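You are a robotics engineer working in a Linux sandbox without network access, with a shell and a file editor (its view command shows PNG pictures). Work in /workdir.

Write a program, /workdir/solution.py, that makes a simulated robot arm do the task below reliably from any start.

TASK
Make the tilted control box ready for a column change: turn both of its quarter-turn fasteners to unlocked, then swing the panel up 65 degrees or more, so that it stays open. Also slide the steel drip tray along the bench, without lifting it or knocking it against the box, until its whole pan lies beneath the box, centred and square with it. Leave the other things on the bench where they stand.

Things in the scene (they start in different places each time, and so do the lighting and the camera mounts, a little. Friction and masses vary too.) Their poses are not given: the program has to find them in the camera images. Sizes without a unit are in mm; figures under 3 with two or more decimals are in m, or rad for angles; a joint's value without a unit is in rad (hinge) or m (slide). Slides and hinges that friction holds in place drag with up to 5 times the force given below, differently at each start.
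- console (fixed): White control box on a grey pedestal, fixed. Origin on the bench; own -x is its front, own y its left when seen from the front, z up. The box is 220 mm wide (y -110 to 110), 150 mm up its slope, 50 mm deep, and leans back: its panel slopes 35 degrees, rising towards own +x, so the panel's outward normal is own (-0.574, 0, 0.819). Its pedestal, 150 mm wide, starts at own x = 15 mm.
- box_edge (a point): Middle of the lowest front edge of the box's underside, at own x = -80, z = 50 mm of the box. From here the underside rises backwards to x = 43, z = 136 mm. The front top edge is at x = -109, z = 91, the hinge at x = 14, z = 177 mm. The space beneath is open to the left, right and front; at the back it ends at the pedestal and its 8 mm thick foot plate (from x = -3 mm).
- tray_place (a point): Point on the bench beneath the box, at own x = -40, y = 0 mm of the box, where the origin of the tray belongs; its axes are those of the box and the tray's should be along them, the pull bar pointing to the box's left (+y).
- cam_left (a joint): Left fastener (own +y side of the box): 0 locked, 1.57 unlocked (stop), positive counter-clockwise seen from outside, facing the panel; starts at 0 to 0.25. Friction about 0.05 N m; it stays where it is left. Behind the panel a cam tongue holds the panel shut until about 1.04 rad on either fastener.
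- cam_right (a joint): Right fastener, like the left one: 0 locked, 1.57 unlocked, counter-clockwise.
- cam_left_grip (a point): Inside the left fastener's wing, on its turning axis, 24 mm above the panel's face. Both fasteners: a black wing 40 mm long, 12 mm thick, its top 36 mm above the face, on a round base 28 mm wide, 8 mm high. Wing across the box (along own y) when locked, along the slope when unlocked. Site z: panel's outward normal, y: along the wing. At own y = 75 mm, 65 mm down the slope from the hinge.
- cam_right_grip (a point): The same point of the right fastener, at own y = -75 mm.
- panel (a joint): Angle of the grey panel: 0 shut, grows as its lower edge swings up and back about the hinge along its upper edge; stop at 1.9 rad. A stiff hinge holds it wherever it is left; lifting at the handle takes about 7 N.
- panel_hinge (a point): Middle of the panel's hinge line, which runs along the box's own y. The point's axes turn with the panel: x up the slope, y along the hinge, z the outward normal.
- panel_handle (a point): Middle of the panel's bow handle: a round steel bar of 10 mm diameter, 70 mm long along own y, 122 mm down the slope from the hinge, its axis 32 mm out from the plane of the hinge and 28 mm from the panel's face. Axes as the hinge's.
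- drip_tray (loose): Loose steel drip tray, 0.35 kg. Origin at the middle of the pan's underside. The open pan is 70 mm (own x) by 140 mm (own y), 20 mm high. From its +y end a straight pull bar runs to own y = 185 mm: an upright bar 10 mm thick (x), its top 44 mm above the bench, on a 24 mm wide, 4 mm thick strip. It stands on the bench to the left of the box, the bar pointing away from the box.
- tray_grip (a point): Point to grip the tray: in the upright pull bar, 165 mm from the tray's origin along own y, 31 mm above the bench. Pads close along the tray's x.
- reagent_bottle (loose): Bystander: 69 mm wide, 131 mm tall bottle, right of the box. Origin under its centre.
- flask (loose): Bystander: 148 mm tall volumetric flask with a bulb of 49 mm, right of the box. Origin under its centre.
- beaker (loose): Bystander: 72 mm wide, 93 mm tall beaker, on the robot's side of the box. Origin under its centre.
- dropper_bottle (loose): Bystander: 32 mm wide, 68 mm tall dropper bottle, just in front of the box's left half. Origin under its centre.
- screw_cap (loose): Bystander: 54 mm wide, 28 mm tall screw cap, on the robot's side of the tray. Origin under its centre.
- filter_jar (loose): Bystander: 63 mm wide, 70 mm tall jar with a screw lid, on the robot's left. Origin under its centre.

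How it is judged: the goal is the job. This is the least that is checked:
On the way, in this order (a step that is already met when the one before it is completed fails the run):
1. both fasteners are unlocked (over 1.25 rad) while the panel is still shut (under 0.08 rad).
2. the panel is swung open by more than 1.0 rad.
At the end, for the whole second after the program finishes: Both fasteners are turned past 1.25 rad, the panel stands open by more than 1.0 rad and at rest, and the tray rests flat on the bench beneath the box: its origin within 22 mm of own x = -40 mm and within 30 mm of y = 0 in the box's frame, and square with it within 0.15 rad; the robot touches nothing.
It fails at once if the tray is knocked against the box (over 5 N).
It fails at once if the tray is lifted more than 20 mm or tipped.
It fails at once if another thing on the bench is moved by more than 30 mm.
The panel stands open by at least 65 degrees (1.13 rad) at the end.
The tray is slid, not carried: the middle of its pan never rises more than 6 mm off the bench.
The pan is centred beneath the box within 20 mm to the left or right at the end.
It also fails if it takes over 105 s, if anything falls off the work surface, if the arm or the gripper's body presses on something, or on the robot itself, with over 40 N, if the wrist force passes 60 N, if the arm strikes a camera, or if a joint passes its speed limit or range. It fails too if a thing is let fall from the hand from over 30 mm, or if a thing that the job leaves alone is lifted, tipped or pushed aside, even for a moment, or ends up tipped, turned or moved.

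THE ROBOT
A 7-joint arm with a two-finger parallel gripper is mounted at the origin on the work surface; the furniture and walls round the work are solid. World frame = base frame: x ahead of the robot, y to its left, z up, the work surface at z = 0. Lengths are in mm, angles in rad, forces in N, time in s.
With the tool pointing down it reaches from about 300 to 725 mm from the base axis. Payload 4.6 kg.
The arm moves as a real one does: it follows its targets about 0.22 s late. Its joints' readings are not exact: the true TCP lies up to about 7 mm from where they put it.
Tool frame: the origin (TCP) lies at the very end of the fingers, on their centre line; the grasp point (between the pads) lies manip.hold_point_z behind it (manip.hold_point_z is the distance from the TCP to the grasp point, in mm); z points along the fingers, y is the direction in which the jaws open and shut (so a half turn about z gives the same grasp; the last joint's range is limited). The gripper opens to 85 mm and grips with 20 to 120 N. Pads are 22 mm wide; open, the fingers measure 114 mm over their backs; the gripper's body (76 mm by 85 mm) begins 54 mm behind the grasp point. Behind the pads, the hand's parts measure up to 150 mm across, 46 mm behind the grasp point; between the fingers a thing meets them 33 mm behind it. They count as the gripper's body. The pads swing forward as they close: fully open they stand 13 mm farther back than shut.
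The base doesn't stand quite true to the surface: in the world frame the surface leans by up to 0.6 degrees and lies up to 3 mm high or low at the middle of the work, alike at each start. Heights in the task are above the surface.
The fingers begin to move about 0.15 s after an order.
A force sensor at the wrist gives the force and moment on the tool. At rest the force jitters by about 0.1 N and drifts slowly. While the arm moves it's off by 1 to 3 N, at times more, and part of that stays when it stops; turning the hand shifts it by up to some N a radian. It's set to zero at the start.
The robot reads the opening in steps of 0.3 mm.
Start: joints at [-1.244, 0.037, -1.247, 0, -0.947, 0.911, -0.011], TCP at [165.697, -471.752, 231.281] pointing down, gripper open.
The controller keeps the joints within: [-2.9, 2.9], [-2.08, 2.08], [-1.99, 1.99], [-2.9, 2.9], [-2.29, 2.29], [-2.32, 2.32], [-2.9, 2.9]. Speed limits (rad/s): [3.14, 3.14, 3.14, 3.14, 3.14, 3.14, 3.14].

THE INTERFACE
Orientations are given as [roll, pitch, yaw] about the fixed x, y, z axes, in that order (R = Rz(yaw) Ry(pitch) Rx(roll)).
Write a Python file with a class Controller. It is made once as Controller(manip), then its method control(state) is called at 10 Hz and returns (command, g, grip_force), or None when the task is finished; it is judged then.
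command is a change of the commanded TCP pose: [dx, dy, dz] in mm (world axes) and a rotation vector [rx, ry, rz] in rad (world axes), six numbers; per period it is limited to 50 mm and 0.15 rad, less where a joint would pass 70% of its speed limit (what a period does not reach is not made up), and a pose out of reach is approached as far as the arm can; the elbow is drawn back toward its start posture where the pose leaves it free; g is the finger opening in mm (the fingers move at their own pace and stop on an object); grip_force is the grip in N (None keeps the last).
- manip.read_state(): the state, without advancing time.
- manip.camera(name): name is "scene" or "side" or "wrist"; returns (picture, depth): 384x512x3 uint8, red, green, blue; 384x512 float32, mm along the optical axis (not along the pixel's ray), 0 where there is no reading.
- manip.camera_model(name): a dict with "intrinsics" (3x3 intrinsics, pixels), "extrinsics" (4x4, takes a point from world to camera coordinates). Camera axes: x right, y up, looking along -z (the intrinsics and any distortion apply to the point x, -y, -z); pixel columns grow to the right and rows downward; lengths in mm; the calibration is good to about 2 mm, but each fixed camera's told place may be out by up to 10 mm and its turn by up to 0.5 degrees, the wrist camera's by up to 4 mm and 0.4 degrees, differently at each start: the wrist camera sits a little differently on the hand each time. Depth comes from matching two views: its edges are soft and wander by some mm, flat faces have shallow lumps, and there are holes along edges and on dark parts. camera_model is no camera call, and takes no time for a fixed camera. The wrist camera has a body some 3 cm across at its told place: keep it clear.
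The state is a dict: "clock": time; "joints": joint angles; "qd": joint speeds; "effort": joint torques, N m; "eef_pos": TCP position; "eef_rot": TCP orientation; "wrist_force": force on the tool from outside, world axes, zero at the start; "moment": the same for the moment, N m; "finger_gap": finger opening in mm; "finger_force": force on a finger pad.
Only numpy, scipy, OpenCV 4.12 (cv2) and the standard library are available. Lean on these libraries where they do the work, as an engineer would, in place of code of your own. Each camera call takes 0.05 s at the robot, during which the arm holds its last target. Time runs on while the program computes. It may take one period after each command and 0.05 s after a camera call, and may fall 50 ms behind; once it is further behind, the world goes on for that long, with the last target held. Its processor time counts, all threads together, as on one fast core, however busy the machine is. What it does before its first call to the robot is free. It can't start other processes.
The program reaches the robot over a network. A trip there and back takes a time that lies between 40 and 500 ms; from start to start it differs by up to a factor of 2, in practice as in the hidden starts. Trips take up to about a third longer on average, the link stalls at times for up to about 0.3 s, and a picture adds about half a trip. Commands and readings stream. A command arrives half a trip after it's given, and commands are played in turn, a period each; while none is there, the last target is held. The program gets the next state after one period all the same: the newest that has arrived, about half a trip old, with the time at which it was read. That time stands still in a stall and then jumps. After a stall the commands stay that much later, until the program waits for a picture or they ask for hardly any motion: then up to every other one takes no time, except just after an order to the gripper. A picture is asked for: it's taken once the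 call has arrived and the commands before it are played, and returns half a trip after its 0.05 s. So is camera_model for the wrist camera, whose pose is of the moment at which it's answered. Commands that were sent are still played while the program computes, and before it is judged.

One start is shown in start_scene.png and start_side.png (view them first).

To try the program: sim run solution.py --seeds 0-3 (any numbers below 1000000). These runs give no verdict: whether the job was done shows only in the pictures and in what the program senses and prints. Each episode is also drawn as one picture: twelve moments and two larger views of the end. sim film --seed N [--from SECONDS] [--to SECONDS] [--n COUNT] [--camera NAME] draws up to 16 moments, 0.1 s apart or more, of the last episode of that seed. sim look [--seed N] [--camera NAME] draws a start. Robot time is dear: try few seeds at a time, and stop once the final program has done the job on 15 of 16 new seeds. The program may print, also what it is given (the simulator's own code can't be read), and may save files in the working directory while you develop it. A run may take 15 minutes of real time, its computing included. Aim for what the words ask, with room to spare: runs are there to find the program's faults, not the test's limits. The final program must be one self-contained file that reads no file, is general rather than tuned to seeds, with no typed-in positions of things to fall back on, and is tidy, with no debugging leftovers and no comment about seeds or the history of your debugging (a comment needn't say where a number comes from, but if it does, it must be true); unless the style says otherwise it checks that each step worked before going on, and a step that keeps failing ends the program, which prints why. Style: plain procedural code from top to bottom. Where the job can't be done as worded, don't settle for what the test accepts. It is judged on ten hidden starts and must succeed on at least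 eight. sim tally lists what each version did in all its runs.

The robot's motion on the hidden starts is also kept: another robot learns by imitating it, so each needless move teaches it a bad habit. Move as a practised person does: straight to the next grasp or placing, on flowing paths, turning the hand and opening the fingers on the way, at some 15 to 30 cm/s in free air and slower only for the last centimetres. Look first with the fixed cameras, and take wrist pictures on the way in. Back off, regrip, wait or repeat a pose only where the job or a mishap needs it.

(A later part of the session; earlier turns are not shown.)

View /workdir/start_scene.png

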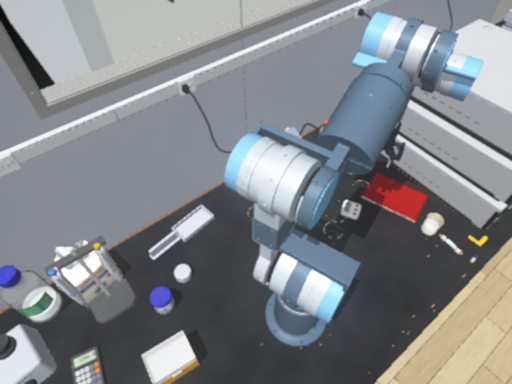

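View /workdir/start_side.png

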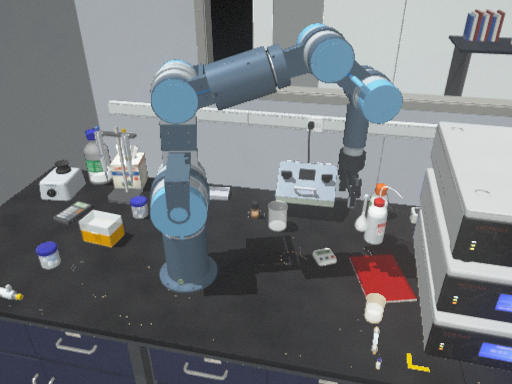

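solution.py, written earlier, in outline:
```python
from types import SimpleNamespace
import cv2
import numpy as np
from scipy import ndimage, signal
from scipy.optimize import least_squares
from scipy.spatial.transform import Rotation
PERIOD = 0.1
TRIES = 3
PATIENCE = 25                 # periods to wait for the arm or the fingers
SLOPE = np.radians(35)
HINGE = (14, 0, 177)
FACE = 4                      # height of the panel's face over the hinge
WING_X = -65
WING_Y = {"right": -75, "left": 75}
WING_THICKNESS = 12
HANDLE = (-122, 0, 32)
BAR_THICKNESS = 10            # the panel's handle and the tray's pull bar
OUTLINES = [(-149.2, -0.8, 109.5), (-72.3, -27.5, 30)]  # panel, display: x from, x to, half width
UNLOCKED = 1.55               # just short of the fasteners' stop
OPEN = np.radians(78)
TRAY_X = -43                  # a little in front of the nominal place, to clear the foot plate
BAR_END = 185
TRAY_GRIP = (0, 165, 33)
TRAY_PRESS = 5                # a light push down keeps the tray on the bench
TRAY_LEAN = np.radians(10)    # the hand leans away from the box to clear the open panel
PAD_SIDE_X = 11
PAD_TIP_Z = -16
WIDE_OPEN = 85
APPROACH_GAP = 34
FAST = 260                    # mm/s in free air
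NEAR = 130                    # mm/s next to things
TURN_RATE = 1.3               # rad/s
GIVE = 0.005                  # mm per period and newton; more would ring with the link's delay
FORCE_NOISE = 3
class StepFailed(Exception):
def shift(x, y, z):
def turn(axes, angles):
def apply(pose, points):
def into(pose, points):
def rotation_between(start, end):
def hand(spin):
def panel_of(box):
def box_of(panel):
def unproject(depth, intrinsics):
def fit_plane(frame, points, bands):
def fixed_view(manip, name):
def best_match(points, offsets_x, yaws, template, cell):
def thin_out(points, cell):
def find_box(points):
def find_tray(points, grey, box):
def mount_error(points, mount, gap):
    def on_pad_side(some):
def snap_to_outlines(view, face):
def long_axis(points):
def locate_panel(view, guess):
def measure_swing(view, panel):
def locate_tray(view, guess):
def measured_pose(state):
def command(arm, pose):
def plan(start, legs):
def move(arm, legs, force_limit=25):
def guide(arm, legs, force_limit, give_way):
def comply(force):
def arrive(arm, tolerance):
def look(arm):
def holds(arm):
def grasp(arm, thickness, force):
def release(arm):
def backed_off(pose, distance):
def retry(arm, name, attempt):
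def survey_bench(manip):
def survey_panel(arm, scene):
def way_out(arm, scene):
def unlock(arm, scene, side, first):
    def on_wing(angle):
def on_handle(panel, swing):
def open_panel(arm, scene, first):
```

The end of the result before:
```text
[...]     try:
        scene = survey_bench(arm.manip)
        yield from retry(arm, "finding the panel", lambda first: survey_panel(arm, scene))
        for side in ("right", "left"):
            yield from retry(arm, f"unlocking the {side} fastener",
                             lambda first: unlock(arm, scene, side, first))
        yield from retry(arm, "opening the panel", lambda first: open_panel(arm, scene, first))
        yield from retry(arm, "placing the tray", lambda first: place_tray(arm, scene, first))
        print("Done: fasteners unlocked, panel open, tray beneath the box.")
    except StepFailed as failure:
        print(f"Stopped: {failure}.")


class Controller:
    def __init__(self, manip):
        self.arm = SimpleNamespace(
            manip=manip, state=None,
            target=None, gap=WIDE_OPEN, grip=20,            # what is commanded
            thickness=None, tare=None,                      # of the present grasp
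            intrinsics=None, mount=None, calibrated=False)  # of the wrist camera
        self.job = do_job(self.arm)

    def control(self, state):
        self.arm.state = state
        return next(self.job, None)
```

```bash
cd /workdir; cat > chk.py <<'E'
import pickle,glob,solution
from solution import *
bm=solution.best_match; S=[]
def spy(*a): r=bm(*a); S.append(int(r[0])); return r
solution.best_match=spy
rows=[]
for f in sorted(glob.glob('logs/[bcf]*')):
    L=pickle.load(open(f,'rb')); B=box_of(L['scene']['panel']); V=L['views']; T=L['ticks']; mk=L['marks']
    class M:
        def camera(s,n): return [v for v in V if v[0]==n][0][1:3]
        def camera_model(s,n): return [v for v in V if v[0]==n][0][4]
    S.clear(); solution.survey_bench(M())
    W=[v for v in V if v[0]=='wrist']
    pts=np.vstack([apply(measured_pose(w[3])@L['mount'],unproject(w[2],L['K'])) for w in (W[1 if f[5]!='f' else 3],W[-2])])
    l=into(B,pts); ob=pts[(l[:,2]>15)&(l[:,2]<60)&(l[:,0]<-95)&(l[:,0]>-330)&(l[:,1]>0)&(l[:,1]<650)]
    arm=SimpleNamespace(manip=SimpleNamespace(hold_point_z=18.7)); G=np.linalg.inv(on_tray(arm,np.eye(4)))
    hs=[i for i,n in mk if n=='held']; i0=hs[3] if f[5]!='f' else hs[5]; i1=[i for i,n in mk if n=='release'][-1]+4
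    t0=into(measured_pose(T[i0][0])@G,ob); ob=ob[~((abs(t0[:,0])<50)&(t0[:,1]>-110)&(t0[:,1]<200))]
    d=[]
    for t in T[i0:i1]:
        q=into(measured_pose(t[0])@G,ob)
        d.append(min(np.sort(np.hypot(np.maximum(abs(q[:,0])-w,0),np.maximum(abs(q[:,1]-c)-h,0)))[10] for w,c,h in((35,0,70),(25,127,58))))
    print(f,'scores',S,'min clearance %.0f'%min(d))
    sv=[v for v in V if v[0]=='side']; rows.append(cv2.resize(np.hstack([sv[0][1][130:260,210:410,::-1],sv[-1][1][130:260,210:410,::-1],cv2.absdiff(sv[0][1],sv[-1][1])[130:260,210:410]]),None,fx=2,fy=2))
cv2.imwrite('pics/a.png',np.vstack(rows))
E
python3 chk.py
```

View /workdir/pics/a.png

```text
logs/b_2239956.pkl scores [818, 436] min clearance 19
logs/c_2257160.pkl scores [833, 452] min clearance 20
logs/c_2257353.pkl scores [787, 433] min clearance 26
logs/c_2257478.pkl scores [826, 447] min clearance 25
logs/c_2257566.pkl scores [883, 428] min clearance 18
logs/c_2264369.pkl scores [842, 435] min clearance 19
logs/f_2284030.pkl scores [841, 445] min clearance 21
```

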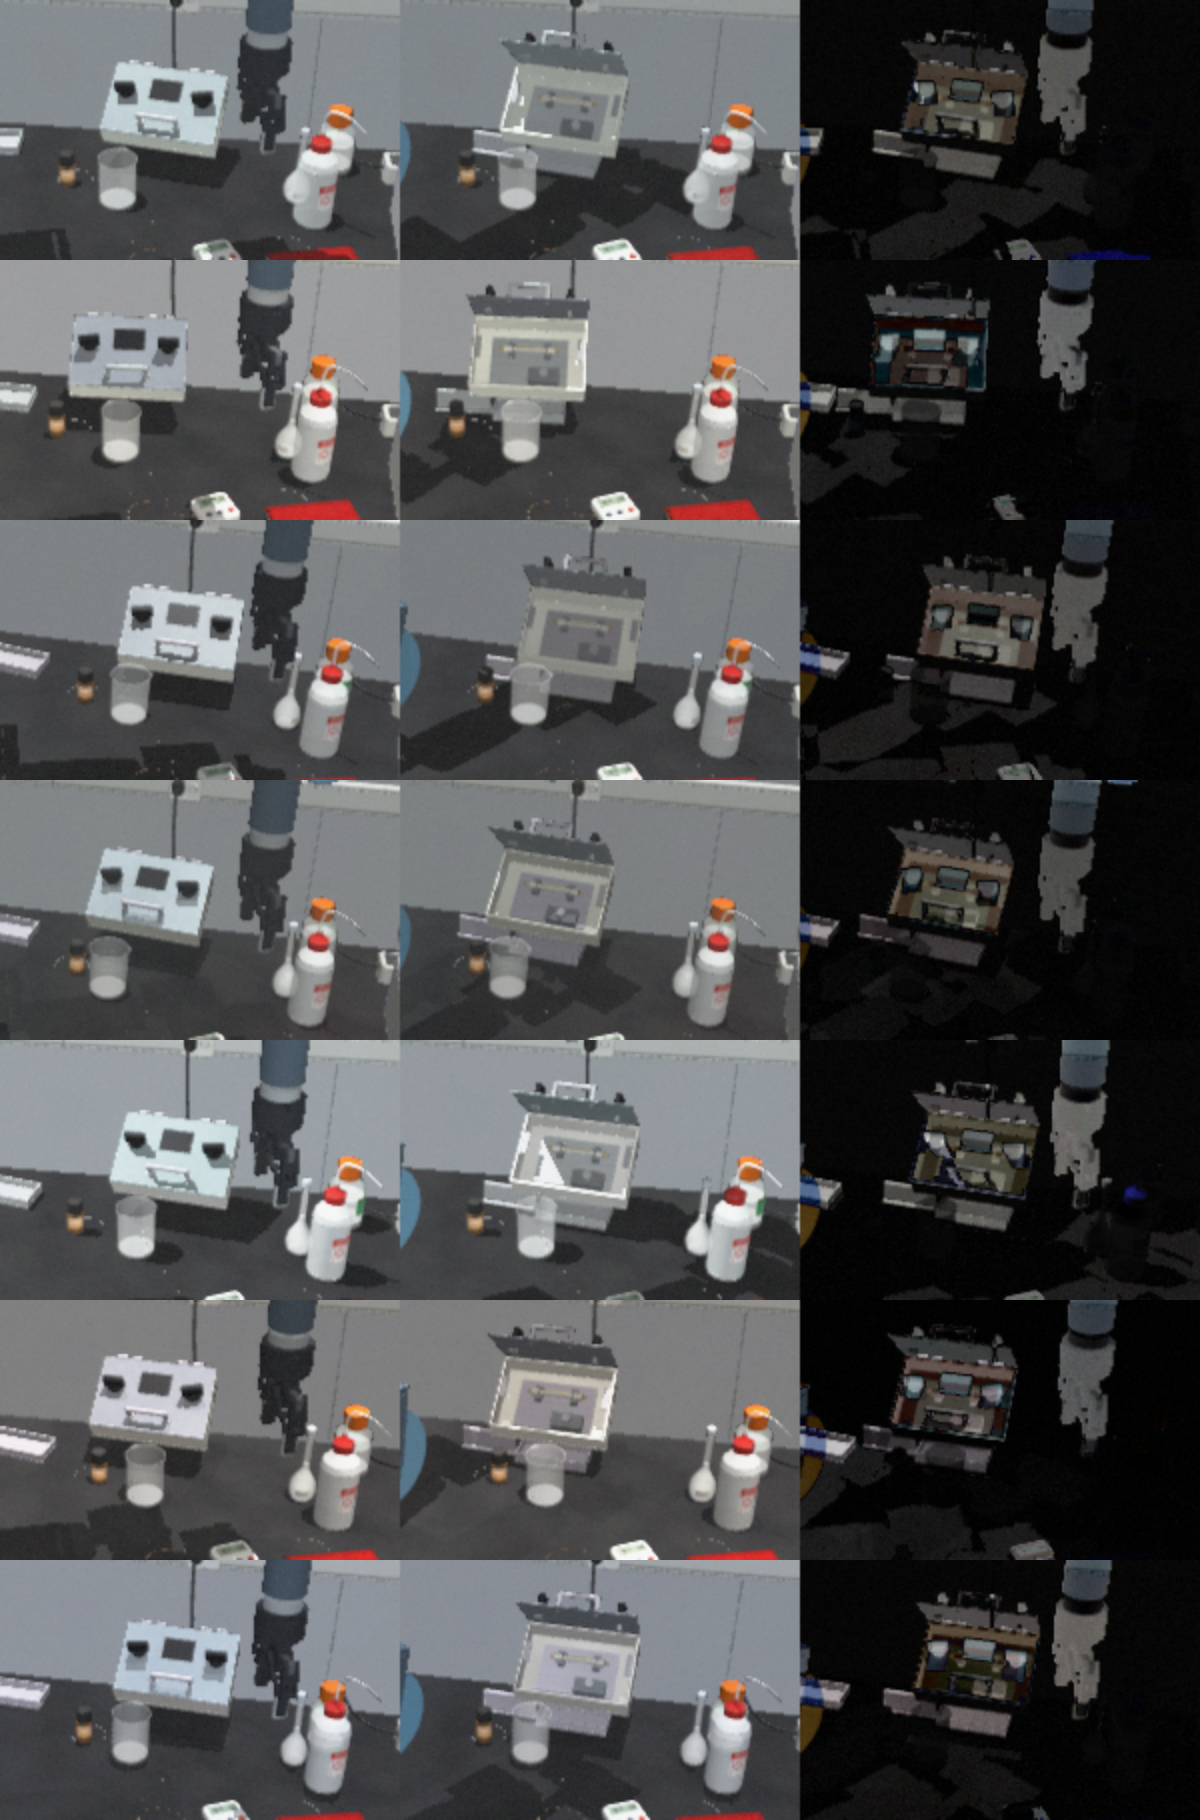

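```bash
cd /workdir; sim run solution.py --seeds 100-107 | grep -v drawn
```

```text
seed 100: ran (26.43 s, 0.07 s of it while the program computed)
  peaks (forces smoothed over 0.04 s; joint_speed as a share of its limit): {'wrist_N': 24.01, 'joint_speed': 0.52}
  printed:
    Done: fasteners unlocked, panel open, tray beneath the box.
seed 101: ran (29.33 s, 0.13 s of it while the program computed)
  peaks (forces smoothed over 0.04 s; joint_speed as a share of its limit): {'wrist_N': 26.78, 'joint_speed': 0.48}
  printed:
    Done: fasteners unlocked, panel open, tray beneath the box.
seed 102: ran (27.17 s, 0.07 s of it while the program computed)
  peaks (forces smoothed over 0.04 s; joint_speed as a share of its limit): {'wrist_N': 27.37, 'joint_speed': 0.5}
  printed:
    Done: fasteners unlocked, panel open, tray beneath the box.
seed 103: ran (28.47 s, 0.06 s of it while the program computed)
  peaks (forces smoothed over 0.04 s; joint_speed as a share of its limit): {'wrist_N': 18.66, 'joint_speed': 0.45}
  printed:
    Done: fasteners unlocked, panel open, tray beneath the box.
seed 104: ran (28.36 s, 0.05 s of it while the program computed)
  peaks (forces smoothed over 0.04 s; joint_speed as a share of its limit): {'wrist_N': 24.5, 'joint_speed': 0.52}
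  printed:
    Done: fasteners unlocked, panel open, tray beneath the box.
seed 105: ran (27.47 s, 0.12 s of it while the program computed)
  peaks (forces smoothed over 0.04 s; joint_speed as a share of its limit): {'wrist_N': 32.46, 'joint_speed': 0.52}
  printed:
    Done: fasteners unlocked, panel open, tray beneath the box.
seed 106: ran (29.27 s, 0.08 s of it while the program computed)
  peaks (forces smoothed over 0.04 s; joint_speed as a share of its limit): {'wrist_N': 23.2, 'joint_speed': 0.48}
  printed:
    Done: fasteners unlocked, panel open, tray beneath the box.
seed 107: ran (29.1 s, 0.07 s of it while the program computed)
  peaks (forces smoothed over 0.04 s; joint_speed as a share of its limit): {'wrist_N': 20.55, 'joint_speed': 0.48}
  printed:
    Done: fasteners unlocked, panel open, tray beneath the box.
8 run
```

```bash
cd /workdir; sim run solution.py --seeds 108-115 | grep -v drawn; python3 - <<'E'
import cv2,glob,numpy as np
for k,r in enumerate((range(100,108),range(108,116))):
    ims=[cv2.resize(cv2.imread(glob.glob(f'pics/film_*_{s}.png')[0])[675:],(1000,375)) for s in r]
    cv2.imwrite(f'pics/end{k}.png',np.hstack([np.vstack(ims[:4]),np.vstack(ims[4:])]))
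E
```

View /workdir/pics/end0.png

View /workdir/pics/end1.png

```text
seed 108: ran (27.66 s, 0.12 s of it while the program computed)
  peaks (forces smoothed over 0.04 s; joint_speed as a share of its limit): {'wrist_N': 18.93, 'joint_speed': 0.5}
  printed:
    Done: fasteners unlocked, panel open, tray beneath the box.
seed 109: ran (27.97 s, 0.12 s of it while the program computed)
  peaks (forces smoothed over 0.04 s; joint_speed as a share of its limit): {'wrist_N': 27.28, 'joint_speed': 0.52}
  printed:
    Done: fasteners unlocked, panel open, tray beneath the box.
seed 110: ran (28.88 s, 0.12 s of it while the program computed)
  peaks (forces smoothed over 0.04 s; joint_speed as a share of its limit): {'wrist_N': 21.93, 'joint_speed': 0.5}
  printed:
    Done: fasteners unlocked, panel open, tray beneath the box.
seed 111: ran (27.84 s, 0.12 s of it while the program computed)
  peaks (forces smoothed over 0.04 s; joint_speed as a share of its limit): {'wrist_N': 23.87, 'joint_speed': 0.47}
  printed:
    Done: fasteners unlocked, panel open, tray beneath the box.
seed 112: ran (27.52 s, 0.1 s of it while the program computed)
  peaks (forces smoothed over 0.04 s; joint_speed as a share of its limit): {'wrist_N': 25.97, 'joint_speed': 0.55}
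  printed:
    Done: fasteners unlocked, panel open, tray beneath the box.
seed 113: ran (29.72 s, 0.08 s of it while the program computed)
  peaks (forces smoothed over 0.04 s; joint_speed as a share of its limit): {'wrist_N': 28.21, 'joint_speed': 0.46}
  printed:
    Done: fasteners unlocked, panel open, tray beneath the box.
seed 114: ran (28.52 s, 0.06 s of it while the program computed)
  peaks (forces smoothed over 0.04 s; joint_speed as a share of its limit): {'wrist_N': 23.1, 'joint_speed': 0.47}
  printed:
    Done: fasteners unlocked, panel open, tray beneath the box.
seed 115: ran (28.12 s, 0.06 s of it while the program computed)
  peaks (forces smoothed over 0.04 s; joint_speed as a share of its limit): {'wrist_N': 24.19, 'joint_speed': 0.49}
  printed:
    Done: fasteners unlocked, panel open, tray beneath the box.
8 run
```

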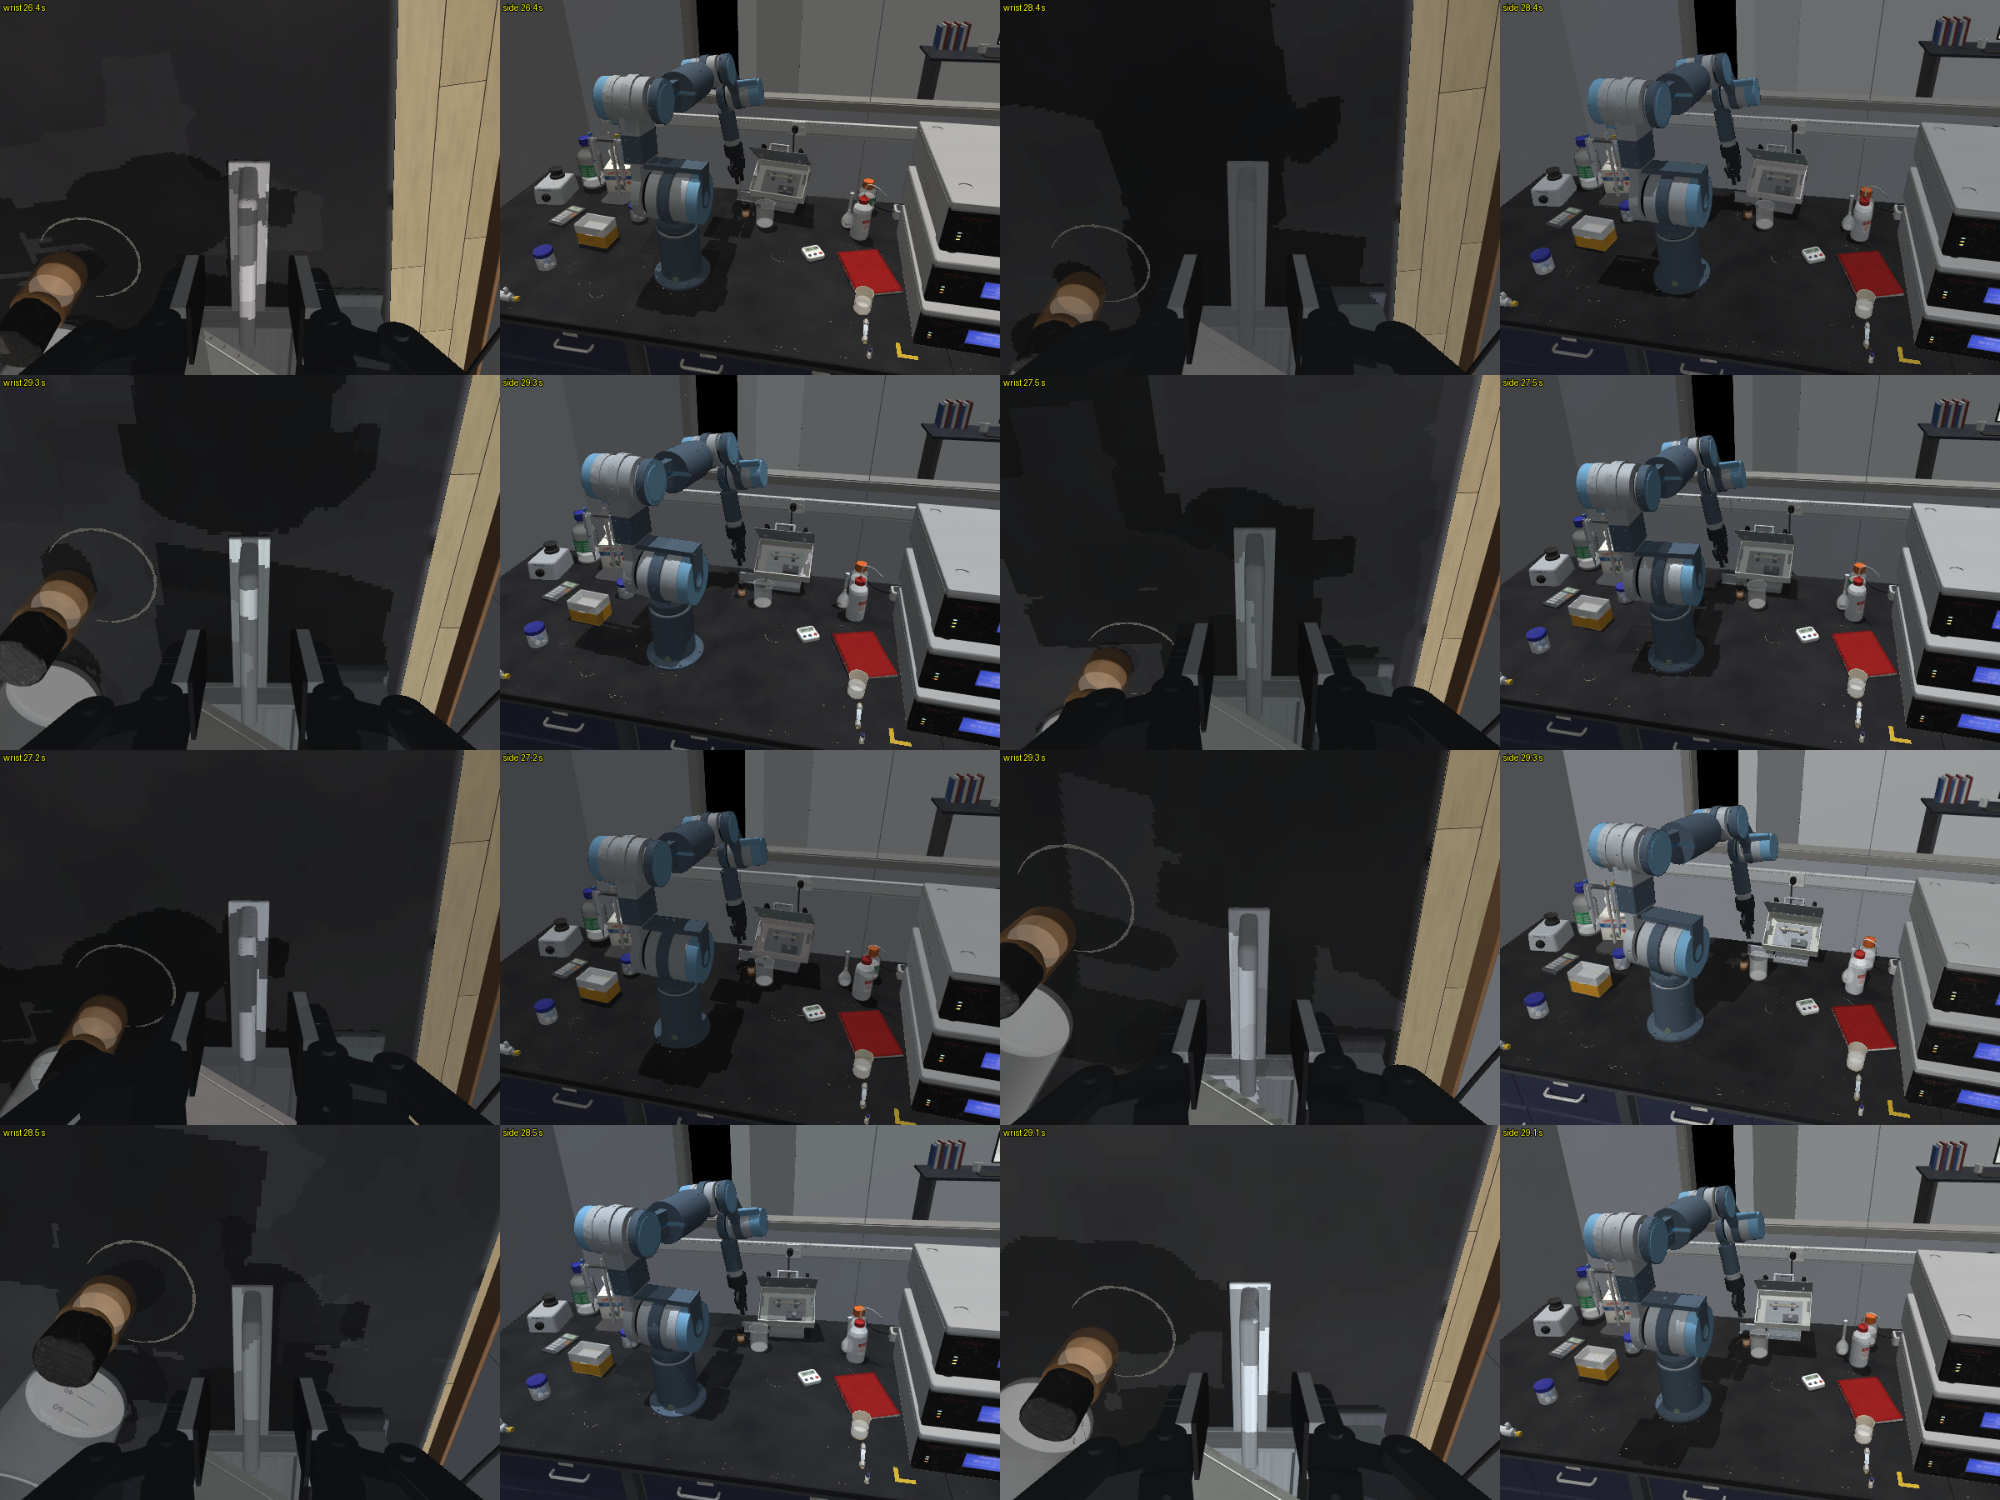

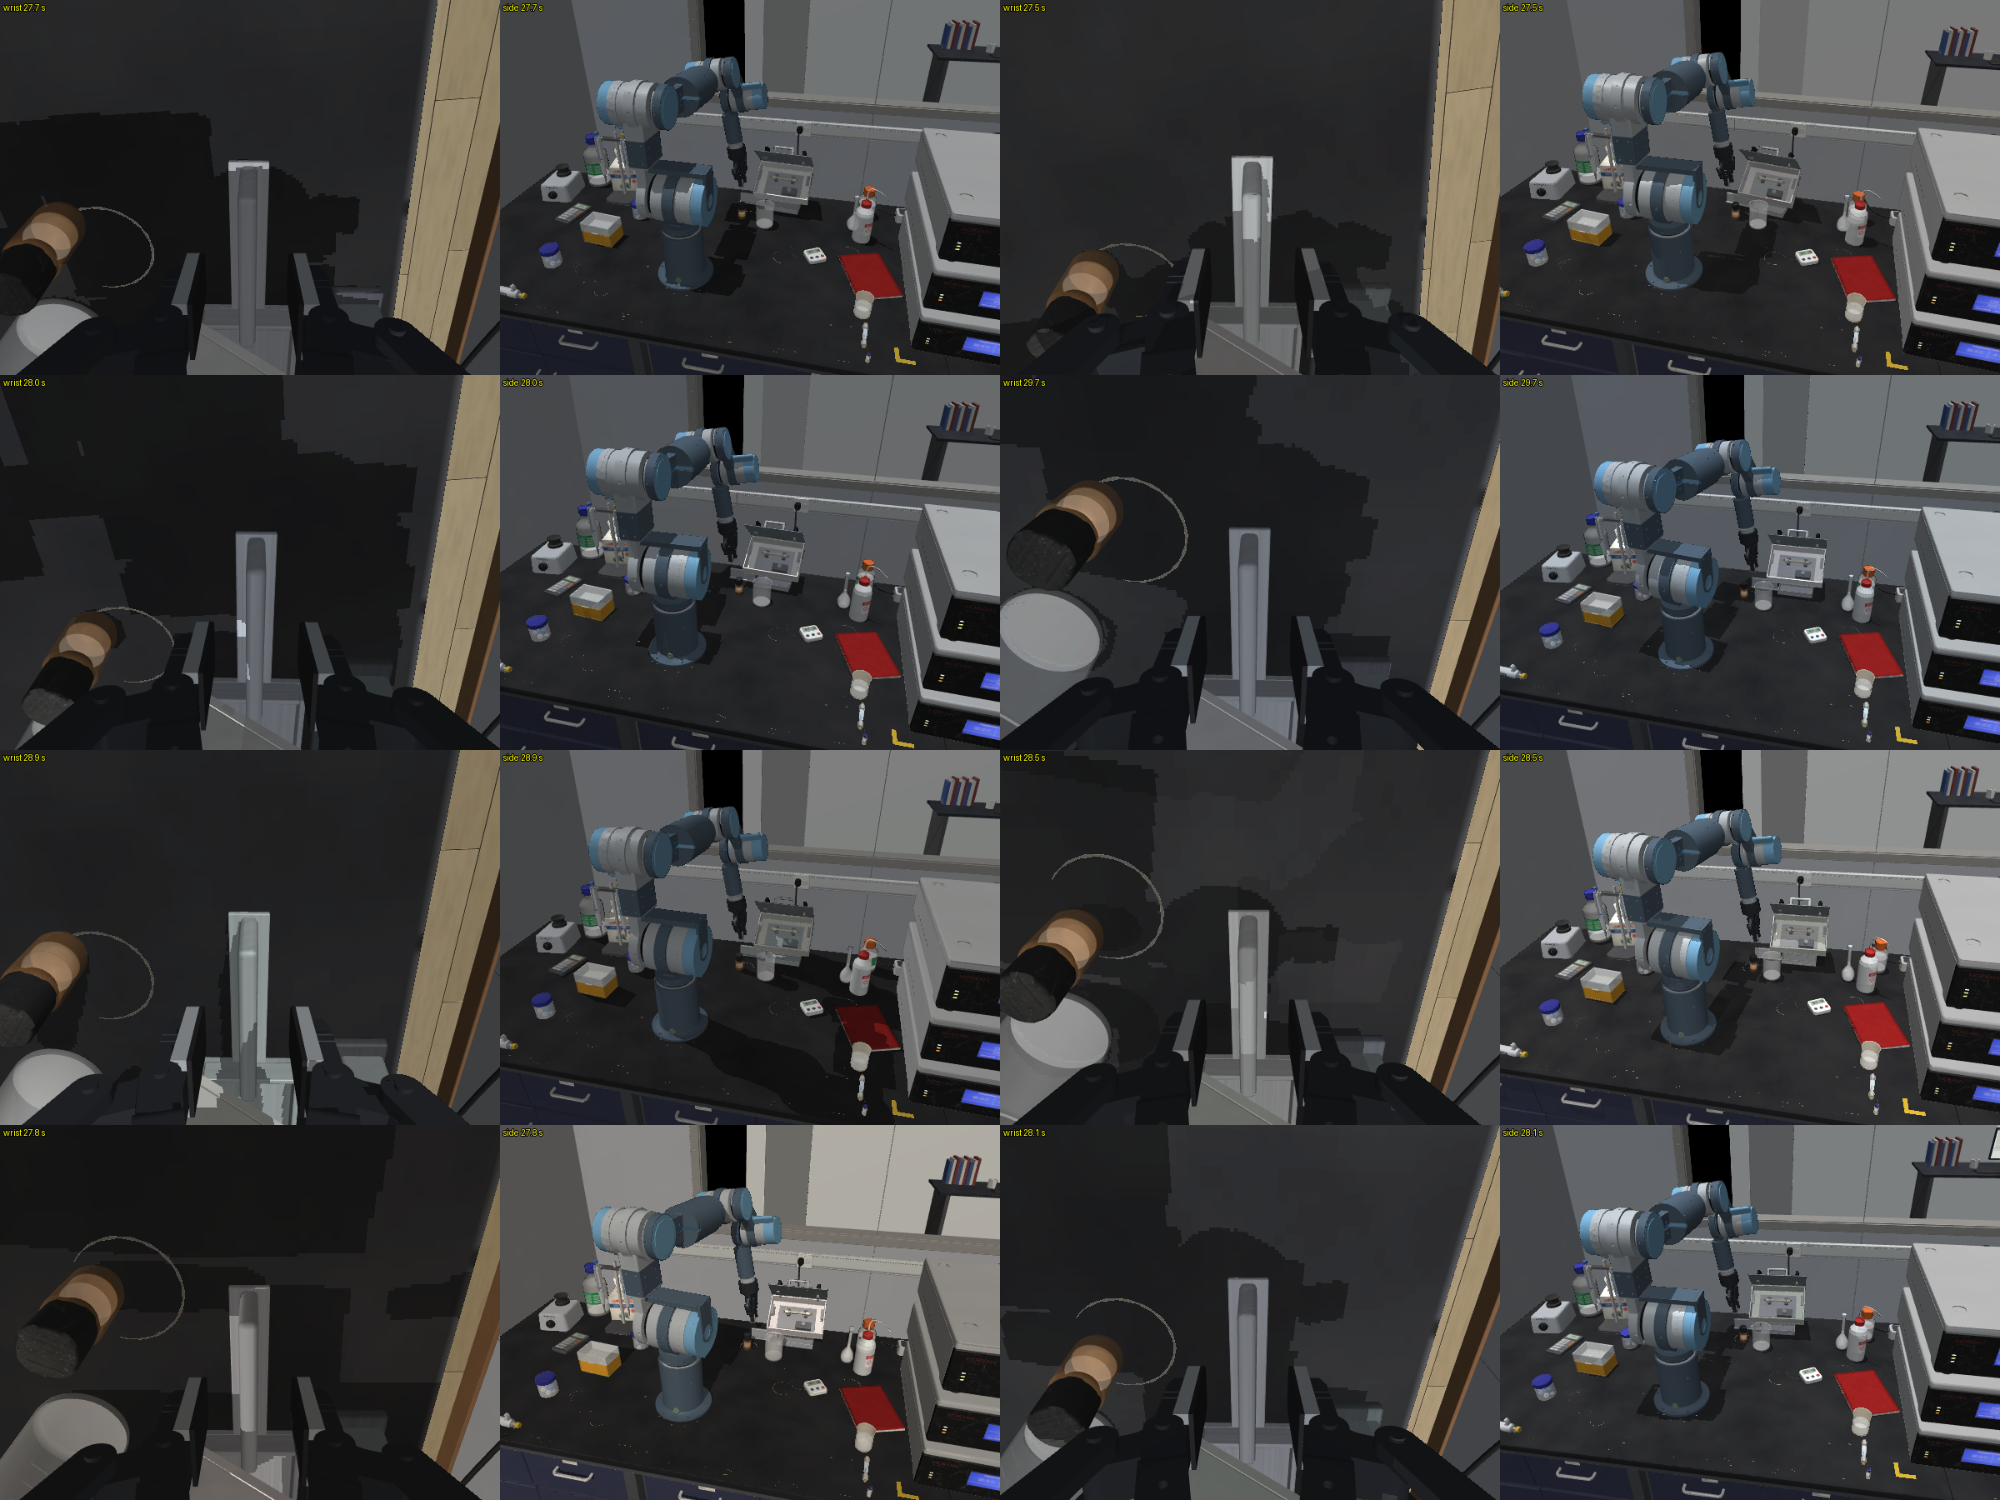

